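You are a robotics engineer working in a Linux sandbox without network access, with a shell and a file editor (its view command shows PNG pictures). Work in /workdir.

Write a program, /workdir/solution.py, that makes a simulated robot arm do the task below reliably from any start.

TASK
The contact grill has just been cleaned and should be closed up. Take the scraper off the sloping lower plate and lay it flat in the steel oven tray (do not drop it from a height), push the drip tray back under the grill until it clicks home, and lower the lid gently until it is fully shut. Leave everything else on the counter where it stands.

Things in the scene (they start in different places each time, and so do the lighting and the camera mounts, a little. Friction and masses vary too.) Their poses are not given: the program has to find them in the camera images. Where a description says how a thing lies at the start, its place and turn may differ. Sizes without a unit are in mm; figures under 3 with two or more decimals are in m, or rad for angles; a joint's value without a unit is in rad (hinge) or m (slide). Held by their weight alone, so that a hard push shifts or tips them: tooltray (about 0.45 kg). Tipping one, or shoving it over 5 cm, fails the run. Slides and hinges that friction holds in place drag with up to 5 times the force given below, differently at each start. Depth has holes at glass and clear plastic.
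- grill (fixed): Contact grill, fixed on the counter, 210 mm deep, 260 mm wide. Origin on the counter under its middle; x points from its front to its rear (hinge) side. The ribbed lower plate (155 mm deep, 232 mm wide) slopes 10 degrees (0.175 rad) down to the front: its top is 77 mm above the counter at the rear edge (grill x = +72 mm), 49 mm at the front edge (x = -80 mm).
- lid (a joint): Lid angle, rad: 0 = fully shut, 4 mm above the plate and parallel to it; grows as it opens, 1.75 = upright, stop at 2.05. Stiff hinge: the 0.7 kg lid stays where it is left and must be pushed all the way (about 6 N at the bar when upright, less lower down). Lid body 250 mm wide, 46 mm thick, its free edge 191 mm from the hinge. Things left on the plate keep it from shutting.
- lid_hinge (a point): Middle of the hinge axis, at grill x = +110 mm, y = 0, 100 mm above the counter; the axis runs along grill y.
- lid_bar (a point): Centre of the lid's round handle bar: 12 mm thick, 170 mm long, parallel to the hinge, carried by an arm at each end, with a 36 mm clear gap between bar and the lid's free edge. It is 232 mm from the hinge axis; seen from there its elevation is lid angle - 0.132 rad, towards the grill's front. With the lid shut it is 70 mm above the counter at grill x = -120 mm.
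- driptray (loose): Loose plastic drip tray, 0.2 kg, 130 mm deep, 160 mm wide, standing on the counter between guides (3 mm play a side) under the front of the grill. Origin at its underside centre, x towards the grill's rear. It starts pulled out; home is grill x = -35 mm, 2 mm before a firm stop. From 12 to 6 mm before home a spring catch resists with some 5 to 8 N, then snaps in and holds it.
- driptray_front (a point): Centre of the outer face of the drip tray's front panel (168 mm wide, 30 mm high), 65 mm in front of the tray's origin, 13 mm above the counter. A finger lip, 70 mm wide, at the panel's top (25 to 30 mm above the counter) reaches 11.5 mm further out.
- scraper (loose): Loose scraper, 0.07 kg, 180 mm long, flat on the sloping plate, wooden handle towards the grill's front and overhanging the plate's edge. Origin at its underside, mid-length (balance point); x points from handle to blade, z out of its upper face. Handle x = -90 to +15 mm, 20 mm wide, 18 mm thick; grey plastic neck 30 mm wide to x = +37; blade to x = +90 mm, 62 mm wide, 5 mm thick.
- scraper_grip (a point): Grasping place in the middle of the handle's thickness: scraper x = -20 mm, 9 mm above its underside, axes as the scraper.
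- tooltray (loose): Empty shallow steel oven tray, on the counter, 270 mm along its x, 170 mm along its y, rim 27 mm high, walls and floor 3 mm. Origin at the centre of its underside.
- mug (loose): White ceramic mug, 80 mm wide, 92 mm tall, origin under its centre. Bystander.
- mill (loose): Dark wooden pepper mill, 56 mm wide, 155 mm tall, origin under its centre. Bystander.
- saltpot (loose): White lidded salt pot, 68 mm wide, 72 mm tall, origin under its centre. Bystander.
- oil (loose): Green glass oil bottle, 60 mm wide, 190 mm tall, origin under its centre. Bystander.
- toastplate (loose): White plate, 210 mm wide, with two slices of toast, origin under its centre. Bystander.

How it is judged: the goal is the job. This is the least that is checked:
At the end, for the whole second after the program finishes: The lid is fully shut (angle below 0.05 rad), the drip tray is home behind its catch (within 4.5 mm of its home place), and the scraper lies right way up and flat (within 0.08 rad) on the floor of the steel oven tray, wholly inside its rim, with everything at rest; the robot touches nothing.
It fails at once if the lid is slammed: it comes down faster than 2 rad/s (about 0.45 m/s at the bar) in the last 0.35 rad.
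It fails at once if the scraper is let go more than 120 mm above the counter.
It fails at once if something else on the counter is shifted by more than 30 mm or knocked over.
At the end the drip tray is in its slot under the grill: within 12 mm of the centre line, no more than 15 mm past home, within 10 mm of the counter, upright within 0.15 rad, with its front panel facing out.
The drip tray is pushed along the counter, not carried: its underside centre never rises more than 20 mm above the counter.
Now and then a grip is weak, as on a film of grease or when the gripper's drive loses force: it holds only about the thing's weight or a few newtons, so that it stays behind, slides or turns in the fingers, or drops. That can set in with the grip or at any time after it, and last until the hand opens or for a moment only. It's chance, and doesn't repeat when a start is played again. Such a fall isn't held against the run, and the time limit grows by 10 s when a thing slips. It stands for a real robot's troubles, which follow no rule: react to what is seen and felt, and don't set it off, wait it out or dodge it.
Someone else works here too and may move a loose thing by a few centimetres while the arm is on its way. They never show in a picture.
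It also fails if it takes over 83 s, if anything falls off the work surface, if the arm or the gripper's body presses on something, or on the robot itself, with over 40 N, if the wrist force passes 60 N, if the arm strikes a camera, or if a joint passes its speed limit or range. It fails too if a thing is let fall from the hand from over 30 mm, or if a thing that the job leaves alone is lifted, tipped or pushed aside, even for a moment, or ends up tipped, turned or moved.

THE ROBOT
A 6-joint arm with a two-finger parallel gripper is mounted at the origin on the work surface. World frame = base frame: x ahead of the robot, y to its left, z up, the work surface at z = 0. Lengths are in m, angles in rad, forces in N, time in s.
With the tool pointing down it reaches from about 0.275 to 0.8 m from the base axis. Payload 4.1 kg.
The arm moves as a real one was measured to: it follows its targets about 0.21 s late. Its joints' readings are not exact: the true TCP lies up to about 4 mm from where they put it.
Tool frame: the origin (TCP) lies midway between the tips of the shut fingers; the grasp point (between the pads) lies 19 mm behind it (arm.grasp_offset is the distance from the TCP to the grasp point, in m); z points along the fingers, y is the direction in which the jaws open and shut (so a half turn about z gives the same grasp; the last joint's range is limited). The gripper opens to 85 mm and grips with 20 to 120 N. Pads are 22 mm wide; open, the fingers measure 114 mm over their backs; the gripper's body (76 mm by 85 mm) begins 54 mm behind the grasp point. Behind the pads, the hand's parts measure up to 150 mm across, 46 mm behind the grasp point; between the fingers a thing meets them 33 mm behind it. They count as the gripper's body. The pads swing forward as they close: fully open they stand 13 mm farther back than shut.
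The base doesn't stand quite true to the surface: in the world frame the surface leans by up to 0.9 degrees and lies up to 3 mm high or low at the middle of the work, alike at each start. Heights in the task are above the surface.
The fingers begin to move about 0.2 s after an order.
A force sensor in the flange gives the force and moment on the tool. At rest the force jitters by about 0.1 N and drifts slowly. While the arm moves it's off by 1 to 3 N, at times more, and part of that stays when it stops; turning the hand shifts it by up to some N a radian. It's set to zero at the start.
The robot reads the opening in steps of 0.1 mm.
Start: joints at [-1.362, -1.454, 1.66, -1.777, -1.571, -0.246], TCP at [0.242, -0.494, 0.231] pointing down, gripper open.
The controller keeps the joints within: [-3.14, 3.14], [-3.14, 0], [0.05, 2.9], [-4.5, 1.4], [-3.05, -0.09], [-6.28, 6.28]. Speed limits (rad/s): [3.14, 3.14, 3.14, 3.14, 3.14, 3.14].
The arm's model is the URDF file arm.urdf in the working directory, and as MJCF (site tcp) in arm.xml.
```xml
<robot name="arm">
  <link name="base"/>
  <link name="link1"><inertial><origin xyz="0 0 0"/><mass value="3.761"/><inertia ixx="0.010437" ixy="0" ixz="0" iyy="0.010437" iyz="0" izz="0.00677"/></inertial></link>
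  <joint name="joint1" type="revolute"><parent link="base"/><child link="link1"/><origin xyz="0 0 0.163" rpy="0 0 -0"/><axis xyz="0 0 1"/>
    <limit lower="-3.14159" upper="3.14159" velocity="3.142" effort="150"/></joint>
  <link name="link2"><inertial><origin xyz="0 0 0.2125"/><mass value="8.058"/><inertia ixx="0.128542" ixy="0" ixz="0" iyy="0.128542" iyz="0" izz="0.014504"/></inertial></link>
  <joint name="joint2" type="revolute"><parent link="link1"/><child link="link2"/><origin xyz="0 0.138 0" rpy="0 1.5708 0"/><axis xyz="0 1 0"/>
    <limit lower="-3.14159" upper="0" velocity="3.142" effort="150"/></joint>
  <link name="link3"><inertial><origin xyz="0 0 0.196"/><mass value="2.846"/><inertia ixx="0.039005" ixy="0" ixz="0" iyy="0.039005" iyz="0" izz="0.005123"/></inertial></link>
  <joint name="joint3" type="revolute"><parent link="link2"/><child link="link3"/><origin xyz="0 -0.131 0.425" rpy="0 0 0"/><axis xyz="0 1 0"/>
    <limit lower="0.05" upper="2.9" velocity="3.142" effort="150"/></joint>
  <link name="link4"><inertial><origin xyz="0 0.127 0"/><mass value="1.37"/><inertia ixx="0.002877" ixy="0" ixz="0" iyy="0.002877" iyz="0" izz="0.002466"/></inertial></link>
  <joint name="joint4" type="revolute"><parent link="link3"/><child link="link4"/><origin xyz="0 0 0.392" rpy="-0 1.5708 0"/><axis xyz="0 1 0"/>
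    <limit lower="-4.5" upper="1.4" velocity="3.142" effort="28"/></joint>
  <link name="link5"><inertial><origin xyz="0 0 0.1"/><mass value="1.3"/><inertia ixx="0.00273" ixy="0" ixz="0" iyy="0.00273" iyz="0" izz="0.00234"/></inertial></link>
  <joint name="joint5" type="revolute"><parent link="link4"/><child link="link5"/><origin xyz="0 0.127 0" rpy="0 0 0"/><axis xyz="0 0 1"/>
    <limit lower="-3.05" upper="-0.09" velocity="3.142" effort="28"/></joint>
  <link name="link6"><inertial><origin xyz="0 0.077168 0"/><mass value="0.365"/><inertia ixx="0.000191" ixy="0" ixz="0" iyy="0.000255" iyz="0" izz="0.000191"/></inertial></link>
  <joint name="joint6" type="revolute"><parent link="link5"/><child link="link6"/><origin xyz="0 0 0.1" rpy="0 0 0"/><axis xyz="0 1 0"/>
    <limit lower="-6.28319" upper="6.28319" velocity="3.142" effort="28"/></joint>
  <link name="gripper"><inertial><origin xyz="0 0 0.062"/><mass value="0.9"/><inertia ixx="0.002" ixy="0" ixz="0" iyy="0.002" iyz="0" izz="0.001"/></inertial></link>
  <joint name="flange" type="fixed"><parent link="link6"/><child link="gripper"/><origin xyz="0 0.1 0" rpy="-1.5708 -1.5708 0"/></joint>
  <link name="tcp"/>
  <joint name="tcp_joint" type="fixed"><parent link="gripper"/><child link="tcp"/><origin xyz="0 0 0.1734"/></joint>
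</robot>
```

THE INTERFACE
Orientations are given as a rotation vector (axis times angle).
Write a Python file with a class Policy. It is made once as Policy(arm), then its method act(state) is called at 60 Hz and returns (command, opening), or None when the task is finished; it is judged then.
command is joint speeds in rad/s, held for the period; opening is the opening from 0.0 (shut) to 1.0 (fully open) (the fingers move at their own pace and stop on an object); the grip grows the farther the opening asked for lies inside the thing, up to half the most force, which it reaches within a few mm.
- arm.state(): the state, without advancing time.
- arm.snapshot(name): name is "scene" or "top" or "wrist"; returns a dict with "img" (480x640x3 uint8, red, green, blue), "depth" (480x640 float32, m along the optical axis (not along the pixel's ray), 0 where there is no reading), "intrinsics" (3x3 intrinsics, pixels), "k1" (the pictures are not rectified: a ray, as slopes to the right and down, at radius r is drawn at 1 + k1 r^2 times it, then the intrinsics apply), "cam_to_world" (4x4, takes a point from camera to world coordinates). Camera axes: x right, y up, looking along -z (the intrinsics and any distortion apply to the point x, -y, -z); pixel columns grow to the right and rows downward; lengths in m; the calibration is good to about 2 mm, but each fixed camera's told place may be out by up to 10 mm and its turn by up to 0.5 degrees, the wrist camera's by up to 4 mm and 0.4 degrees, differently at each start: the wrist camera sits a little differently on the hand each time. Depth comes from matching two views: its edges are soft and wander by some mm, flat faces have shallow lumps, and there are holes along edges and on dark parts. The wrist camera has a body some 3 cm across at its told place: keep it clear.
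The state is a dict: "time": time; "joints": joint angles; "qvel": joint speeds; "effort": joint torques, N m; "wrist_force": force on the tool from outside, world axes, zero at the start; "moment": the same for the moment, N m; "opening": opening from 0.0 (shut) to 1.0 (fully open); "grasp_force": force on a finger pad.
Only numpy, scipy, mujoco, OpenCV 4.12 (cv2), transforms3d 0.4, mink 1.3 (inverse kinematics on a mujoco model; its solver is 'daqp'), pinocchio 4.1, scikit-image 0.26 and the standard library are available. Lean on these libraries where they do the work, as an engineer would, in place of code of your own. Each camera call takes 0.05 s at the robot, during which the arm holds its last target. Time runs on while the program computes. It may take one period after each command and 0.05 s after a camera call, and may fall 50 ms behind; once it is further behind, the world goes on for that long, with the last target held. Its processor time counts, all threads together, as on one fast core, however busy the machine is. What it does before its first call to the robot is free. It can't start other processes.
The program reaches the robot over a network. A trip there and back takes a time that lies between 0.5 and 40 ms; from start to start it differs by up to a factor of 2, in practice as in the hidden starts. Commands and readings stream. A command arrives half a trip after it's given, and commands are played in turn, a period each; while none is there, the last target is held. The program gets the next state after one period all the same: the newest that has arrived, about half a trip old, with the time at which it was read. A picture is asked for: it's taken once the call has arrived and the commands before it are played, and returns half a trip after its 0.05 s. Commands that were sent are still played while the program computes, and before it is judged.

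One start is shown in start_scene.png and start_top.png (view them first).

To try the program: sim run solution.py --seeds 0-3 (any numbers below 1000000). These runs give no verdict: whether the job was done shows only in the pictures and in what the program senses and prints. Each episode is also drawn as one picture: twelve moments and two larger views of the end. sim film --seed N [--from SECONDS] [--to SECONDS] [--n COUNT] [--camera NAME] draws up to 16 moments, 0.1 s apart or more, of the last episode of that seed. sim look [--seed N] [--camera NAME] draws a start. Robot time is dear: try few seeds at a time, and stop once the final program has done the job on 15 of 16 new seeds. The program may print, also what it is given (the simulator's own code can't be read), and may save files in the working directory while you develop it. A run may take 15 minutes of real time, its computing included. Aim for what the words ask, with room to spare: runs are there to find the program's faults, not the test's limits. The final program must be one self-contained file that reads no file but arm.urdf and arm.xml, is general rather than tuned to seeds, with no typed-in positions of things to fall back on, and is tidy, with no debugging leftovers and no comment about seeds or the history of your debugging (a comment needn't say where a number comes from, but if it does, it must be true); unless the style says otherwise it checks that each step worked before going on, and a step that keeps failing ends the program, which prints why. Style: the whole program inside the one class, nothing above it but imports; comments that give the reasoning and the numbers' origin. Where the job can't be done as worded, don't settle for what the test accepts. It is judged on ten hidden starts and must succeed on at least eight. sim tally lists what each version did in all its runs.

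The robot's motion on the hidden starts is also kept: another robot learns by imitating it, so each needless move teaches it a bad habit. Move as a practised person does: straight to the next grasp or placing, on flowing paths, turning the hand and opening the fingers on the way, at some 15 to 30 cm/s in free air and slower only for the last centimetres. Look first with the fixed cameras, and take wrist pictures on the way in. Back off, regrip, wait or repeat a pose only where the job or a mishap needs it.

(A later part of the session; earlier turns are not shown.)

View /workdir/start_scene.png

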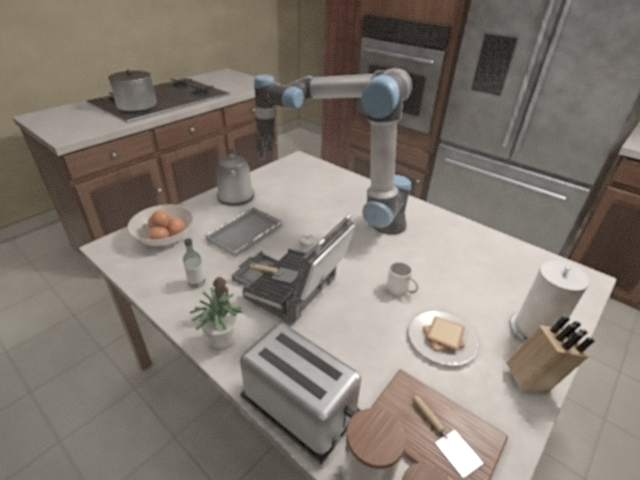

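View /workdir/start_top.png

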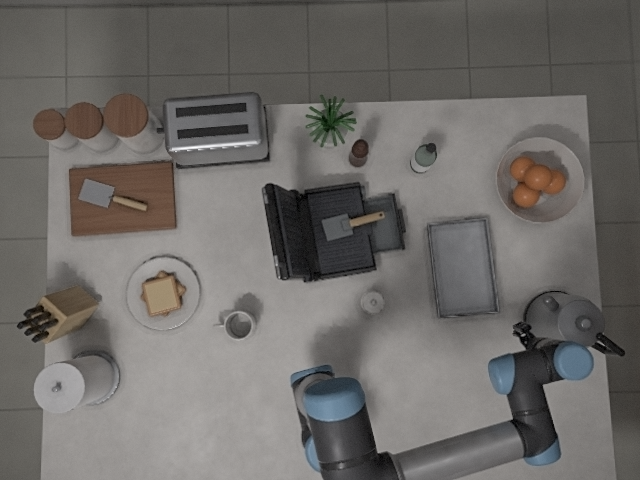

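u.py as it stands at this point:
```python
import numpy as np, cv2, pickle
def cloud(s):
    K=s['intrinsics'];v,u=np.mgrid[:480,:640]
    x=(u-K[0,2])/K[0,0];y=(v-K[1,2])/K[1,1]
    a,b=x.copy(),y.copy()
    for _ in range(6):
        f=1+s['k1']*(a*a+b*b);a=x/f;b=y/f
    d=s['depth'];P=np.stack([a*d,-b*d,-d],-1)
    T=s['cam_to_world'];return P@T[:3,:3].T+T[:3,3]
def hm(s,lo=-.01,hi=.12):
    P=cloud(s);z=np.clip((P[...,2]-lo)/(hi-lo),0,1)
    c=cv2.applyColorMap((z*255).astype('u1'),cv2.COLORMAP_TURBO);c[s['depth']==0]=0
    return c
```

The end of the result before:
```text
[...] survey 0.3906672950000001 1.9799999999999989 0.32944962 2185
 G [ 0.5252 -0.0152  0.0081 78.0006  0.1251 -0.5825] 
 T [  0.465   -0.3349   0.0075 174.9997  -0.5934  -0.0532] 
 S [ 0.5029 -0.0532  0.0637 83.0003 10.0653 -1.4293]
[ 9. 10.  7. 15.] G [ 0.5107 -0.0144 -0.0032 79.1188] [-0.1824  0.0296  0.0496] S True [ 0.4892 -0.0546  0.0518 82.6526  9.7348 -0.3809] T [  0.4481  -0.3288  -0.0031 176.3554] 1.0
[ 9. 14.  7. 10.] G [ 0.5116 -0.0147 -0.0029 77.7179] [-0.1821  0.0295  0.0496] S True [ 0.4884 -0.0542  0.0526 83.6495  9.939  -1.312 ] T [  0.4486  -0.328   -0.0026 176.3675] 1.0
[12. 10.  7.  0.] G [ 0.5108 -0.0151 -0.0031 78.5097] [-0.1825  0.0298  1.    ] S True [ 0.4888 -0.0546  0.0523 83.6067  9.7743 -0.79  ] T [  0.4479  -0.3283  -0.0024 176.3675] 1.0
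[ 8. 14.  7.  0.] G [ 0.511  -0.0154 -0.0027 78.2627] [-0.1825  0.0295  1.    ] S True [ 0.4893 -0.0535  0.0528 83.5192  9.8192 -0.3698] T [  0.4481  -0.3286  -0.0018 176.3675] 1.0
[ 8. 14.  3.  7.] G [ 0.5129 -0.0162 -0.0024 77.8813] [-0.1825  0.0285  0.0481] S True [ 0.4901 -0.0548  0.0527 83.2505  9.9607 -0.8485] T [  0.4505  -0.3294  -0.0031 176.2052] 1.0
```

```bash
cd /workdir; rm -f data/s?.pkl; python mk.py && sim run dbg.py --seeds 0-2
```

```text
seed 0: ran (29.36 s, 0.47 s of it while the program computed)
  peaks (forces smoothed over 0.04 s; joint_speed as a share of its limit): {'wrist_N': 20.95, 'joint_speed': 0.3}
  printed:
    5.2 s: the scraper slipped out
    15.8 s: the drip tray is 120 mm short
    19.9 s: the drip tray is 121 mm short
    23.9 s: the drip tray is 120 mm short
    28.0 s: the drip tray is 120 mm short
    Giving up: the drip tray does not go home
    data/r_17265418786.pkl
    0.00 fit_lid (72ms) 1.95 
    0.00 survey (1152ms) None 
      G 635.7 -16.1 1.8 yaw 76.0 pitch 0.1 roll -0.2
      T 423.0 -280.0 0.9 yaw 170.0 pitch -0.2 roll -0.0 0.32
      S 660.4 -56.8 59.1 yaw 62.0 pitch 9.8 roll 2.2
    2.78 find_lip (4ms) [-0.1714  0.0297  0.0435] 
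    2.78 refine_grill (8ms) None 626.2 -16.2 -0.8 yaw 75.0 pitch -0.2 roll -0.4
    2.78 track_scraper (4ms) True 653.4 -57.1 56.9 yaw 62.1 pitch 9.9 roll 1.7 | in hand 93.9 -10.5 -151.4 yaw -3.6 pitch 0.7 roll -0.3
    3.17 track_scraper (4ms) True 654.1 -56.8 56.7 yaw 61.8 pitch 9.7 roll 2.1 | in hand 36.1 4.9 -111.6 yaw -0.3 pitch -0.1 roll -0.1
    3.48 track_scraper (4ms) True 653.7 -56.4 56.9 yaw 62.0 pitch 9.8 roll 1.9 | in hand 20.5 2.7 -72.8 yaw -0.0 pitch -0.1 roll -0.0
    6.12 track_scraper (4ms) True 651.6 -57.1 56.7 yaw 62.1 pitch 9.8 roll 1.8 | in hand -2.2 -1.7 -98.5 yaw 0.2 pitch 0.0 roll -0.1
    6.49 track_scraper (4ms) True 652.0 -57.0 56.6 yaw 61.8 pitch 9.6 roll 1.8 | in hand -1.1 -2.0 -98.3 yaw -0.0 pitch -0.2 roll -0.1
    6.80 track_scraper (4ms) True 651.3 -57.8 56.5 yaw 61.8 pitch 9.7 roll 2.0 | in hand 7.3 -0.5 -71.8 yaw -0.2 pitch -0.0 roll 0.1
    9.07 track_tray (12ms) None 416.6 -279.1 -0.5 yaw 169.4 pitch -0.3 roll 0.2 1.00
    9.07 track_scraper (8ms) True 584.9 -120.5 98.6 yaw 40.5 pitch 6.3 roll 3.7 | in hand 14.8 0.8 -3.8 yaw -0.6 pitch 0.3 roll 0.0
    9.58 track_tray (8ms) None 416.3 -280.1 -0.4 yaw 169.4 pitch -0.3 roll 0.2 1.00
    9.58 track_scraper (4ms) True 491.4 -208.4 93.9 yaw 12.5 pitch 2.0 roll 2.6 | in hand 14.8 1.2 -3.8 yaw -0.2 pitch 0.3 roll 0.1
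    9.78 track_tray (8ms) None 416.6 -280.1 -0.5 yaw 169.4 pitch -0.3 roll 0.2 1.00
    9.78 track_scraper (4ms) True 460.2 -238.0 91.2 yaw 2.9 pitch 1.0 roll 1.6 | in hand 14.8 1.1 -3.8 yaw -0.3 pitch 0.3 roll 0.1
    11.74 track_scraper (4ms) True 417.0 -280.5 2.3 yaw -10.5 pitch 0.2 roll -0.2 | in hand 15.3 0.9 -23.9 yaw -0.2 pitch 0.2 roll 0.0
    11.74 track_tray (8ms) None 417.3 -279.5 -0.2 yaw 169.6 pitch -0.3 roll 0.2 0.88
    12.70 find_lip (0ms) [-0.172   0.0295  0.044 ] 
    15.82 find_lip (4ms) [-0.2319  0.0266  0.0085] 
    16.48 find_lip (0ms) [-0.1079  0.0294  0.1063] 
    19.88 find_lip (0ms) [-0.2326  0.0268  0.0083] 
    20.54 find_lip (0ms) [-0.1082  0.0294  0.106 ] 
    23.93 find_lip (0ms) [-0.2317  0.0266  0.0085] 
    24.60 find_lip (0ms) [-0.1079  0.0294  0.1064] 
    28.00 find_lip (0ms) [-0.2313  0.0268  0.0086] 
seed 1: ran (23.17 s, 0.78 s of it while the program computed)
  peaks (forces smoothed over 0.04 s; joint_speed as a share of its limit): {'wrist_N': 46.41, 'joint_speed': 0.44}
  printed:
    Done: scraper in the oven tray, drip tray home, lid shut.
    data/r_17245329798.pkl
    0.00 fit_lid (12ms) 1.745 
    0.00 survey (1022ms) None 
      G 448.4 118.9 -6.4 yaw 112.0 pitch 0.2 roll -0.3
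      T 402.0 -323.9 -9.0 yaw 5.0 pitch 0.2 roll 0.3 0.27
      S 439.3 72.3 49.4 yaw 112.5 pitch 10.2 roll -0.4
    2.77 find_lip (4ms) [-0.1712  0.0297  1.    ] 
    2.77 refine_grill (11ms) None 451.1 105.9 -0.6 yaw 113.8 pitch 0.0 roll -0.1
    2.77 track_scraper (7ms) True 447.9 54.6 53.9 yaw 110.6 pitch 10.1 roll 0.3 | in hand 68.1 -24.8 -140.9 yaw -2.2 pitch 0.5 roll 0.4
    3.11 track_scraper (4ms) True 448.2 55.3 53.7 yaw 110.9 pitch 10.0 roll 0.5 | in hand 27.7 -2.9 -110.6 yaw -1.6 pitch -0.2 roll 0.6
    3.42 track_scraper (4ms) True 448.1 54.6 53.4 yaw 110.9 pitch 10.1 roll 0.4 | in hand 14.9 -0.6 -73.1 yaw -0.6 pitch -0.1 roll 0.3
    5.83 track_tray (7ms) None 404.8 -337.9 -0.9 yaw 6.2 pitch 0.0 roll 0.0 1.00
    5.83 track_scraper (4ms) True 434.3 -70.0 96.1 yaw 135.9 pitch 6.6 roll -2.9 | in hand 14.9 -1.8 -4.0 yaw 0.8 pitch 0.3 roll -0.2
    6.46 track_tray (8ms) None 410.5 -337.7 -0.5 yaw 6.0 pitch 0.0 roll 0.0 1.00
    6.46 track_scraper (4ms) True 416.3 -229.7 92.1 yaw 166.1 pitch 1.9 roll -2.0 | in hand 14.5 -1.9 -3.9 yaw 0.8 pitch 0.5 roll 0.2
    6.65 track_tray (12ms) None 409.2 -337.8 -0.4 yaw 5.7 pitch 0.0 roll 0.0 1.00
    6.65 track_scraper (4ms) True 411.0 -276.2 89.8 yaw 174.5 pitch 0.8 roll -1.7 | in hand 14.9 -2.0 -4.0 yaw 0.6 pitch 0.3 roll -0.4
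    8.65 track_scraper (8ms) True 409.5 -337.7 2.6 yaw -174.6 pitch 0.4 roll -0.0 | in hand 14.7 -2.3 -24.0 yaw 0.3 pitch 0.7 roll -0.4
    8.65 track_tray (4ms) None 408.4 -339.3 -0.3 yaw 6.0 pitch 0.0 roll 0.0 0.90
    9.97 find_lip (0ms) [-0.1691  0.0298  1.    ] 
    13.17 find_lip (0ms) [-0.1057  0.0293  1.    ] 
    14.98 fit_lid (30ms) 1.695 
    21.43 fit_lid (68ms) -0.015 
seed 2: ran (26.37 s, 1.02 s of it while the program computed)
  peaks (forces smoothed over 0.04 s; joint_speed as a share of its limit): {'wrist_N': 22.8, 'joint_speed': 0.35}; upsets: ['tooltray was moved 19 mm at 5.7 s']
  printed:
    12.1 s: the drip tray is 138 mm short
    16.2 s: the drip tray is 137 mm short
    20.4 s: the drip tray is 137 mm short
    24.6 s: the drip tray is 137 mm short
    Giving up: the drip tray does not go home
    data/r_17260796308.pkl
    0.00 fit_lid (12ms) 1.975 
    0.00 survey (1157ms) None 
      G 524.0 -12.9 8.0 yaw 78.0 pitch 0.1 roll -0.6
      T 465.0 -330.0 7.5 yaw 175.0 pitch -0.6 roll -0.0 0.34
      S 502.9 -52.6 63.4 yaw 83.0 pitch 10.0 roll -1.4
    2.60 find_lip (0ms) [-0.1814  0.0293  0.0474] 
    2.60 refine_grill (8ms) None 514.8 -17.5 -3.3 yaw 74.5 pitch -0.2 roll 0.2
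    2.60 track_scraper (4ms) True 488.8 -54.4 52.2 yaw 82.8 pitch 9.9 roll -0.6 | in hand 90.2 -5.4 -159.7 yaw -2.9 pitch 0.7 roll 0.8
    3.05 track_scraper (4ms) True 488.3 -54.7 52.2 yaw 83.6 pitch 9.8 roll -0.6 | in hand 29.8 12.4 -112.2 yaw 0.5 pitch -0.2 roll 0.9
    3.36 track_scraper (4ms) True 488.3 -54.2 52.4 yaw 83.4 pitch 10.0 roll -0.5 | in hand 18.8 5.2 -73.1 yaw 0.5 pitch 0.0 roll 0.4
    5.56 track_tray (7ms) None 448.1 -326.9 -2.6 yaw 176.3 pitch 0.2 roll 0.2 1.00
    5.56 track_scraper (4ms) True 483.0 -118.1 94.9 yaw 61.9 pitch 7.3 roll 2.4 | in hand 14.7 0.5 -3.9 yaw -0.5 pitch 0.2 roll 0.0
    6.02 track_tray (12ms) None 466.4 -337.5 -3.0 yaw 176.2 pitch 0.2 roll 0.2 0.99
    6.02 track_scraper (4ms) True 470.6 -225.7 92.4 yaw 27.6 pitch 2.4 roll 3.0 | in hand 14.7 0.1 -3.7 yaw -0.8 pitch 0.3 roll 0.1
    6.23 track_tray (8ms) None 466.8 -337.8 -3.0 yaw 176.4 pitch 0.2 roll 0.2 1.00
    6.23 track_scraper (4ms) True 460.9 -274.4 88.9 yaw 12.6 pitch 0.6 roll 1.9 | in hand 14.7 0.4 -3.9 yaw -0.6 pitch 0.1 roll 0.2
    8.19 track_scraper (8ms) True 466.7 -338.0 0.6 yaw -3.4 pitch 0.1 roll -0.2 | in hand 14.6 0.4 -24.0 yaw -0.5 pitch 0.5 roll 0.1
    8.19 track_tray (12ms) None 467.5 -339.2 -2.3 yaw 176.2 pitch 0.2 roll 0.2 0.88
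    8.92 find_lip (0ms) [-0.1835  0.0298  0.0545] 
    12.06 find_lip (0ms) [-0.2492  0.0247  1.    ] 
    12.78 find_lip (4ms) [-0.1095  0.03    0.1307] 
    16.24 find_lip (4ms) [-0.2487  0.0248  1.    ] 
    16.97 find_lip (0ms) [-0.1086  0.03    0.1309] 
    20.43 find_lip (0ms) [-0.2487  0.0248  1.    ] 
    21.15 find_lip (0ms) [-0.109   0.0301  0.1304] 
    24.62 find_lip (4ms) [-0.2488  0.0248  1.    ] 
seed 0 drawn, picture: /workdir/pics/film_10_0.png
seed 1 drawn, picture: /workdir/pics/film_10_1.png
seed 2 drawn, picture: /workdir/pics/film_10_2.png
3 run
```

```bash
cd /workdir; cat > pl.py <<'E'
import pickle,sys,numpy as np,cv2
from u import hm
def plot(t,series,W=1500,H=230,marks=()):
    I=np.full((H,W,3),255,'u1');lo=min(np.min(y) for y,_ in series);hi=max(np.max(y) for y,_ in series)+1e-9
    X=lambda t_:(50+(t_-t[0])/(t[-1]-t[0])*(W-60));Y=lambda y:(H-15-(y-lo)/(hi-lo)*(H-30))
    for v in np.linspace(lo,hi,5): cv2.line(I,(50,int(Y(v))),(W,int(Y(v))),(225,)*3);cv2.putText(I,'%.3g'%v,(0,int(Y(v))+4),0,.4,(0,0,0))
    for v in np.arange(np.ceil(t[0]),t[-1]): cv2.line(I,(int(X(v)),0),(int(X(v)),H),(225,)*3);cv2.putText(I,'%d'%v,(int(X(v)),H-2),0,.4,(0,0,0))
    for i,(y,n) in enumerate(series):
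        c=[(0,0,220),(0,150,0),(220,0,0),(0,0,0),(0,160,220)][i];cv2.polylines(I,[np.c_[X(t),Y(y)].astype('i4')],False,c,1,cv2.LINE_AA);cv2.putText(I,n,(60+130*i,12),0,.45,c)
    return I
def load(f,t0=0,t1=999):
    d=pickle.load(open(f,'rb'));L=[l for l in d['log'] if t0<=l[1]['time']<=t1];G=d['grill']
    t=np.array([l[1]['time'] for l in L]);F=np.array([l[1]['wrist_force'] for l in L])@G[:3,:3]
    P=(np.array([l[2][:3,3] for l in L])-G[:3,3])@G[:3,:3];C=(np.array([l[3][:3,3] for l in L])-G[:3,3])@G[:3,:3]
    return d,L,t,F,P,C
if __name__=='__main__':
    d,L,t,F,P,C=load(sys.argv[1],*map(float,sys.argv[2:4]))
    v=np.linalg.norm(P[3:]-P[:-3],axis=1)/np.maximum(t[3:]-t[:-3],1e-3);v=np.r_[0,v,0,0]
    r=P-[.11,0,.1];e=np.arctan2(r[:,2]-0,-r[:,0])-np.arcsin(np.clip(.034/np.hypot(r[:,0],r[:,2]),-1,1));k=np.array(['lid' in l[0] for l in L])
    Fu=(-F[:,0]*np.cos(e)+F[:,2]*np.sin(e))*k;Fw=(F[:,0]*np.sin(e)+F[:,2]*np.cos(e))*k
    cv2.imwrite('m.png',np.vstack([plot(t,[(P[:,i]*1000,n) for i,n in enumerate('xyz')]),plot(t,[(v,'speed')]),plot(t,[(F[:,i],'F'+n) for i,n in enumerate('xyz')]),plot(t,[(Fu,'Fu'),(Fw,'Fw')]),plot(t,[(np.array([l[1]['opening']*85 for l in L]),'open mm'),(np.array([l[1]['grasp_force'] for l in L]),'grasp')])]))
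E
python pl.py data/r_17265418786.pkl 0 17; mv m.png m2.png; python pl.py data/r_17245329798.pkl
```

View /workdir/m.png

View /workdir/m2.png

View /workdir/pics/film_10_1.png

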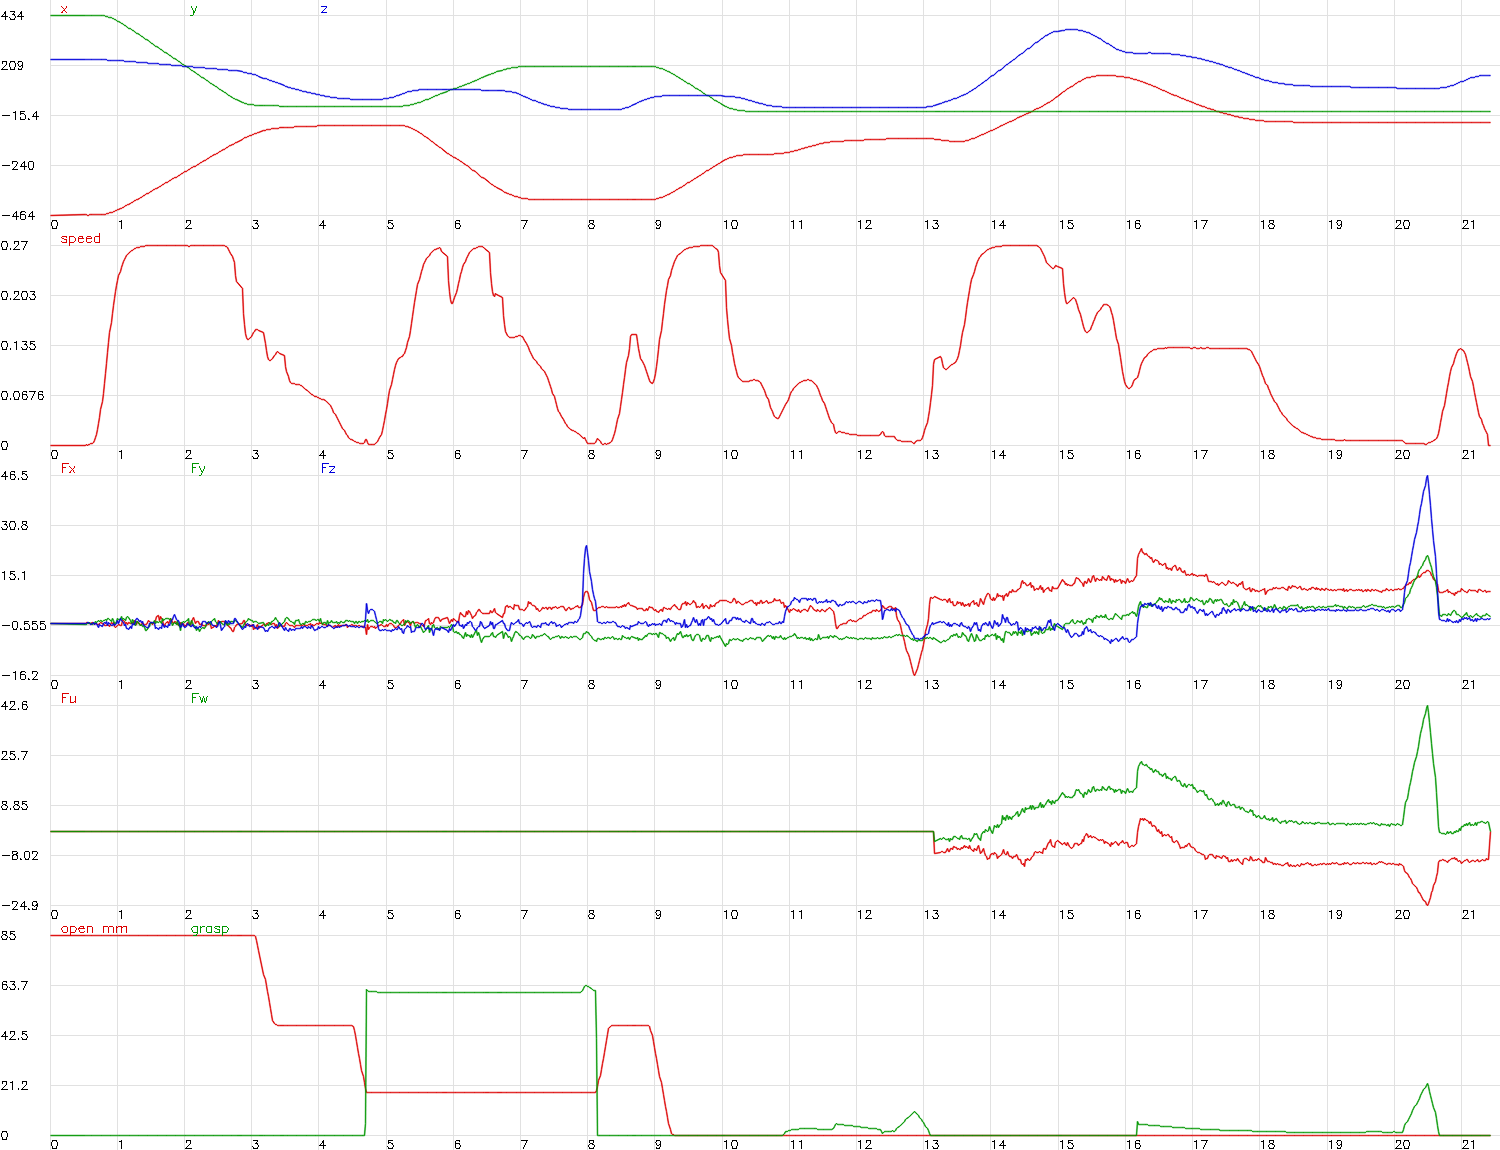

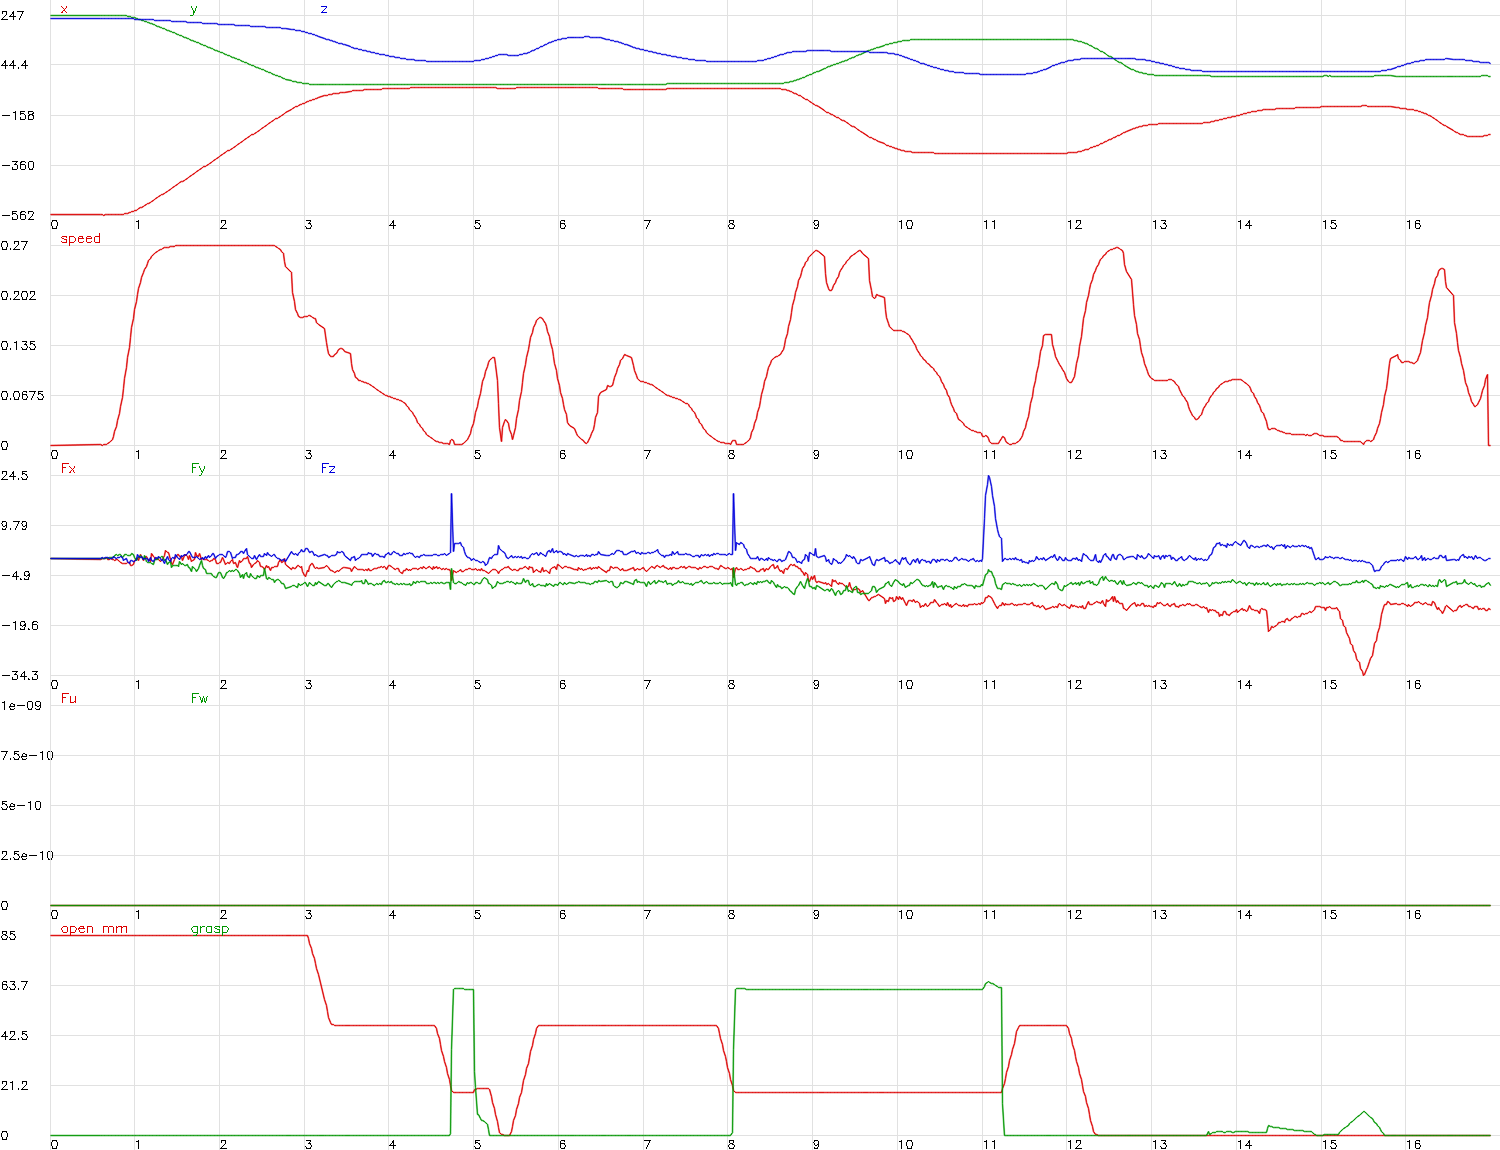

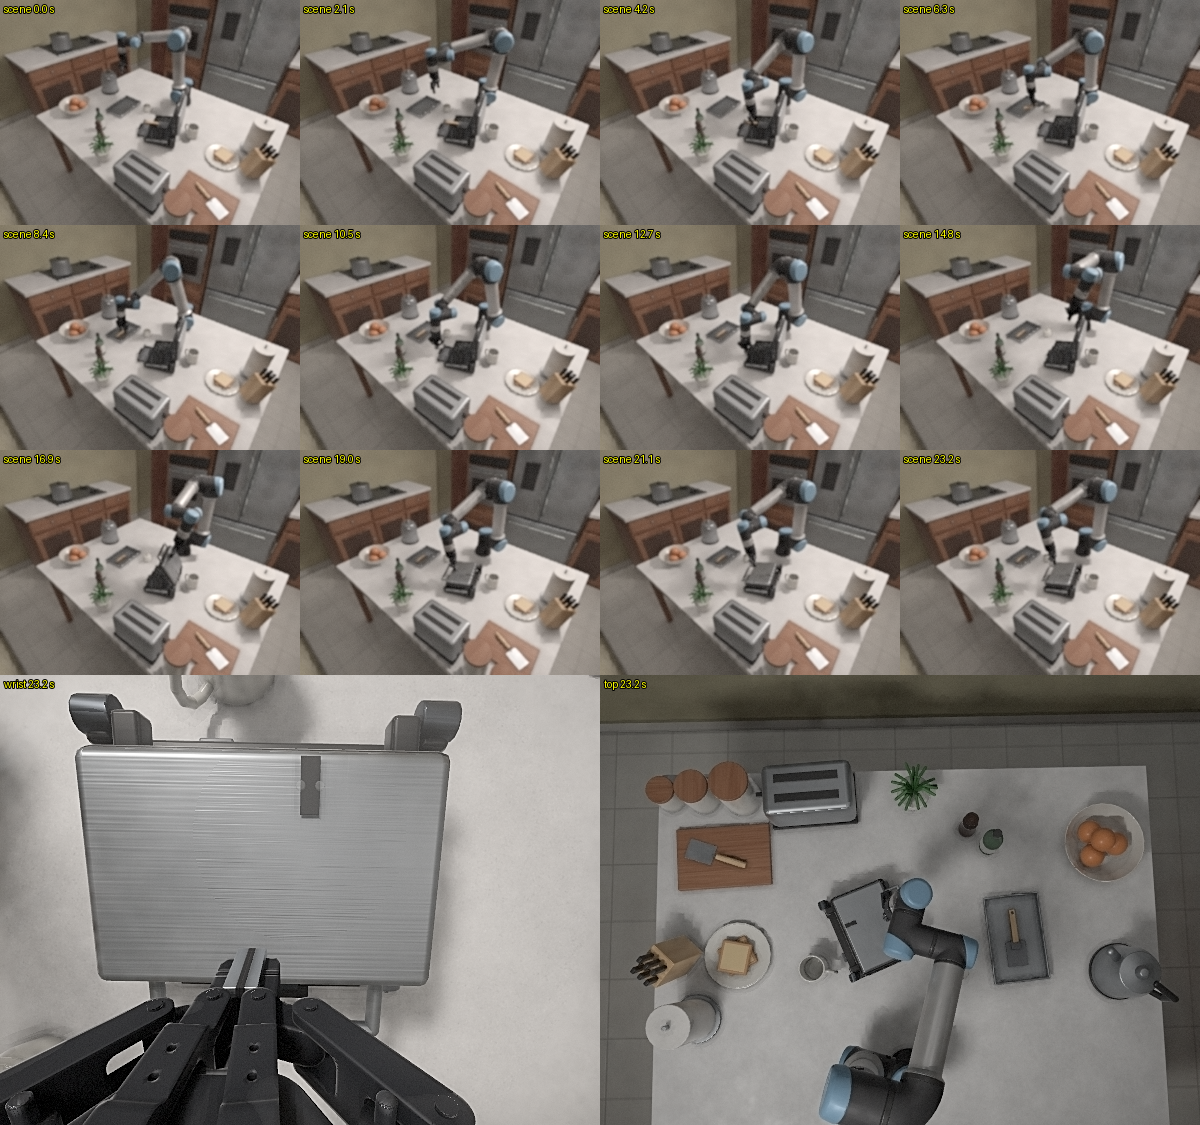

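```bash
cd /workdir; cat > sh.py <<'E'
import sys,pickle,cv2,numpy as np
from u import hm
R=[]
for a in sys.argv[1:]:
    f,ts=a.split(':');d=pickle.load(open(f'data/r_{f}.pkl','rb'))
    for t in ts.split(','):
        p=min(d['pics'],key=lambda p:abs(p['t']-float(t)));I=np.hstack([((p['img'][...,::-1]/255.)**.7*255).astype('u1'),hm(p)]);I=cv2.resize(I,None,fx=.7,fy=.7,interpolation=cv2.INTER_AREA)
        cv2.putText(I,'%s %.2f'%(f,p['t']),(5,20),0,.6,(0,0,255),2);R.append(I)
if len(R)%2:R.append(R[0]*0)
cv2.imwrite('m.png',np.vstack([np.hstack(R[i:i+2]) for i in range(0,len(R),2)]))
E
python sh.py 17260796308:2.6,3.05,6.23,8.19,8.92,12.06 17245329798:14.98,2.77
cat > an.py <<'E'
from pl import *
np.set_printoptions(precision=1,suppress=True,linewidth=200)
for f,a,b in (('17245329798',10.5,13.1),('17260796308',9.3,12)):
    d,L,t,F,P,C=load(f'data/r_{f}.pkl',a,b);print(np.c_[t,P*1000,F-F[:5].mean(0),[l[1]['grasp_force'] for l in L]][::5])
d,L,t,F,P,C=load('data/r_17245329798.pkl',16,20.7)
E_=np.array([l[2][:3,3]-.011*l[2][:3,0] for l in L]);G=d['grill'];r=(E_-G[:3,3])@G[:3,:3]-[.11,0,.1];ang=np.arctan2(r[:,2],-r[:,0])-np.arcsin(.034/np.hypot(r[:,0],r[:,2]))+.175
print(np.c_[t,ang*1000,F][np.r_[0:20:2,230:280:3]])
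E
python an.py
```

View /workdir/m.png

```text
[[  10.5 -191.9    0.5   42.7    0.2   -0.5    0.4    0. ]
 [  10.6 -191.5    0.2   35.5    0.7   -0.5    0.2    0. ]
 [  10.7 -191.3    0.1   29.2    0.7    0.5    0.5    0. ]
 [  10.8 -190.8    0.1   24.5    0.6   -0.3   -0.     0. ]
 [  10.8 -189.4    0.1   21.6    0.8    0.2    0.3    0. ]
 [  10.9 -186.3    0.    20.1    0.2   -0.5    0.5    0.3]
 [  11.  -181.8   -0.2   19.7   -3.     0.4    5.8    2. ]
 [  11.1 -175.8   -0.4   19.6   -2.     1.3    8.4    2.4]
 [  11.2 -169.    -0.4   19.5   -2.9    0.1    7.7    2.6]
 [  11.2 -161.9   -0.5   19.5   -2.4   -0.6    8.2    2.6]
 [  11.3 -154.5   -0.5   19.5   -1.2   -0.3    7.8    2.6]
 [  11.4 -147.6   -0.5   19.4   -2.1   -0.5    6.7    2.5]
 [  11.5 -141.6   -0.5   19.4   -2.1    0.2    7.     2.5]
 [  11.6 -137.3   -0.5   19.4   -1.8   -0.     7.3    2.5]
 [  11.7 -134.5   -0.5   19.4   -3.8    0.7    7.2    3.4]
 [  11.8 -133.1   -0.5   19.5   -7.    -0.4    6.1    4.4]
 [  11.8 -131.6   -0.4   19.5   -6.4    0.1    6.8    4.2]
 [  11.9 -130.3   -0.4   19.5   -5.3    0.1    6.8    3.9]
 [  12.  -129.2   -0.4   19.5   -5.9   -0.3    6.5    3.6]
 [  12.1 -128.    -0.4   19.5   -4.7   -0.3    6.6    3.3]
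 [  12.2 -126.9   -0.4   19.4   -3.4   -0.     7.     3. ]
 [  12.2 -125.9   -0.4   19.4   -2.5   -0.3    7.4    2.7]
 [  12.3 -124.8   -0.4   19.4   -2.7   -0.1    7.6    2.4]
 [  12.4 -123.5   -0.2   19.1   -1.7    0.3    4.3    1.4]
 [  12.5 -122.5   -0.2   19.1   -1.1    0.     4.4    1.5]
 [  12.6 -121.5   -0.2   19.1   -1.6    0.7    4.2    1.9]
 [  12.7 -121.    -0.2   19.2   -8.5    0.8    2.9    4.6]
 [  12.8 -120.6   -0.1   19.3  -14.8    0.7   -0.2    6.8]
 [  12.8 -120.2   -0.1   19.4  -21.    -0.3   -3.2    9.2]
 [  12.9 -120.4   -0.1   19.6  -19.3   -0.5   -4.3    8.2]
 [  13.  -120.8    0.    19.9  -13.    -0.2   -3.8    5.2]
 [  13.1 -121.4    0.1   21.9   -0.4    0.1   -1.2    0.7]]
[[   9.3 -204.7   -0.9   54.1   -0.1   -0.    -0.2    0. ]
 [   9.4 -203.7   -0.5   47.1   -0.6    0.     0.     0. ]
 [   9.5 -203.8   -0.3   39.9   -0.1   -0.4   -0.6    0. ]
 [   9.6 -204.1   -0.2   33.    -0.7   -0.4   -0.6    0. ]
 [   9.6 -204.6   -0.1   27.2   -1.2   -0.7   -0.5    0. ]
 [   9.7 -204.3   -0.1   23.3   -1.3   -0.2   -1.1    0. ]
 [   9.8 -202.6    0.    21.    -1.1    0.3   -1.5    0. ]
 [   9.9 -198.9    0.    19.8   -1.1    0.3   -1.4    0. ]
 [  10.  -193.6   -0.1   19.4   -2.5   -0.3    0.6    0.4]
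 [  10.1 -187.2   -0.1   19.1   -2.     0.2    1.3    0.5]
 [  10.1 -180.2   -0.2   19.    -1.7    0.4   -0.3    0.5]
 [  10.2 -172.9   -0.2   19.    -2.4    0.4    0.2    0.5]
 [  10.3 -165.5   -0.2   18.9   -2.    -0.2   -0.1    0.5]
 [  10.4 -158.1   -0.2   18.9   -1.6    1.     0.5    0.5]
 [  10.5 -150.8   -0.2   18.9   -1.9    0.9   -0.5    0.5]
 [  10.6 -144.2   -0.2   18.9   -1.3    0.2   -0.1    0.5]
 [  10.6 -139.    -0.1   18.9   -1.     0.    -0.5    0.5]
 [  10.7 -135.6   -0.1   18.9   -7.3    1.8    0.9    3.7]
 [  10.8 -133.7    0.    18.9   -7.1    3.2    1.4    3.3]
 [  10.9 -132.     0.1   18.9   -7.1    4.     2.4    3. ]
 [  11.  -130.6    0.1   18.9   -6.2    4.     2.4    2.6]
 [  11.1 -129.4    0.2   18.9   -4.8    3.2    1.2    1.8]
 [  11.1 -128.1    0.1   18.8   -3.     2.2   -0.1    1.1]
 [  11.2 -127.     0.1   18.8   -1.7    0.8   -0.3    0.4]
 [  11.3 -125.8    0.    18.8   -0.9    0.4   -0.1    0. ]
 [  11.4 -124.8   -0.    18.8   -2.2    1.    -0.8    0.4]
 [  11.5 -124.     0.    18.8   -5.5    1.9   -0.4    2. ]
 [  11.6 -123.4    0.1   18.8   -9.9    3.3   -0.4    4.5]
 [  11.6 -123.     0.2   18.8  -14.8    5.4   -0.3    7.1]
 [  11.7 -122.5    0.3   18.9  -20.9    6.9    0.8    9.8]
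 [  11.8 -122.6    0.4   18.9  -19.4    6.2    0.3    9. ]
 [  11.9 -123.     0.6   19.1  -12.2    4.7   -3.6    5.4]
 [  12.  -123.7    0.7   21.1   -2.1    0.8   -2.8    1. ]]
[[  16.  1752.8   12.6    2.4   -4.7]
 [  16.  1741.2   13.5    2.5   -5.7]
 [  16.1 1727.8   13.2    3.2   -5.7]
 [  16.1 1712.7   13.     3.8   -5.1]
 [  16.1 1696.    13.9    3.2   -4.9]
 [  16.2 1677.5   20.2    3.4   -0.1]
 [  16.2 1658.9   22.2    6.3    3.8]
 [  16.2 1637.9   23.4    5.5    5.3]
 [  16.3 1615.3   22.3    5.     5.4]
 [  16.3 1591.6   21.9    4.9    5.7]
 [  19.8   -3.3   10.1    5.2    4.2]
 [  19.9   -5.3   10.8    4.9    3.8]
 [  19.9   -7.2   10.5    5.1    4. ]
 [  20.    -9.3   10.3    5.3    4.2]
 [  20.   -11.2   10.6    5.5    4.5]
 [  20.1  -13.2   10.6    5.     3.8]
 [  20.1  -15.3   10.8    5.9    6.6]
 [  20.2  -16.3   12.     8.5   13.5]
 [  20.2  -17.    12.5   10.7   18.9]
 [  20.3  -17.7   13.6   12.6   24.4]
 [  20.3  -18.3   14.3   14.8   30.2]
 [  20.4  -18.9   14.8   17.    36.3]
 [  20.4  -19.5   15.9   19.1   41.5]
 [  20.5  -20.    16.5   21.2   46.5]
 [  20.5  -19.1   15.8   18.3   36.9]
 [  20.6  -18.    13.8   14.6   25.8]
 [  20.6  -16.    12.3    8.7   10.2]]
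```

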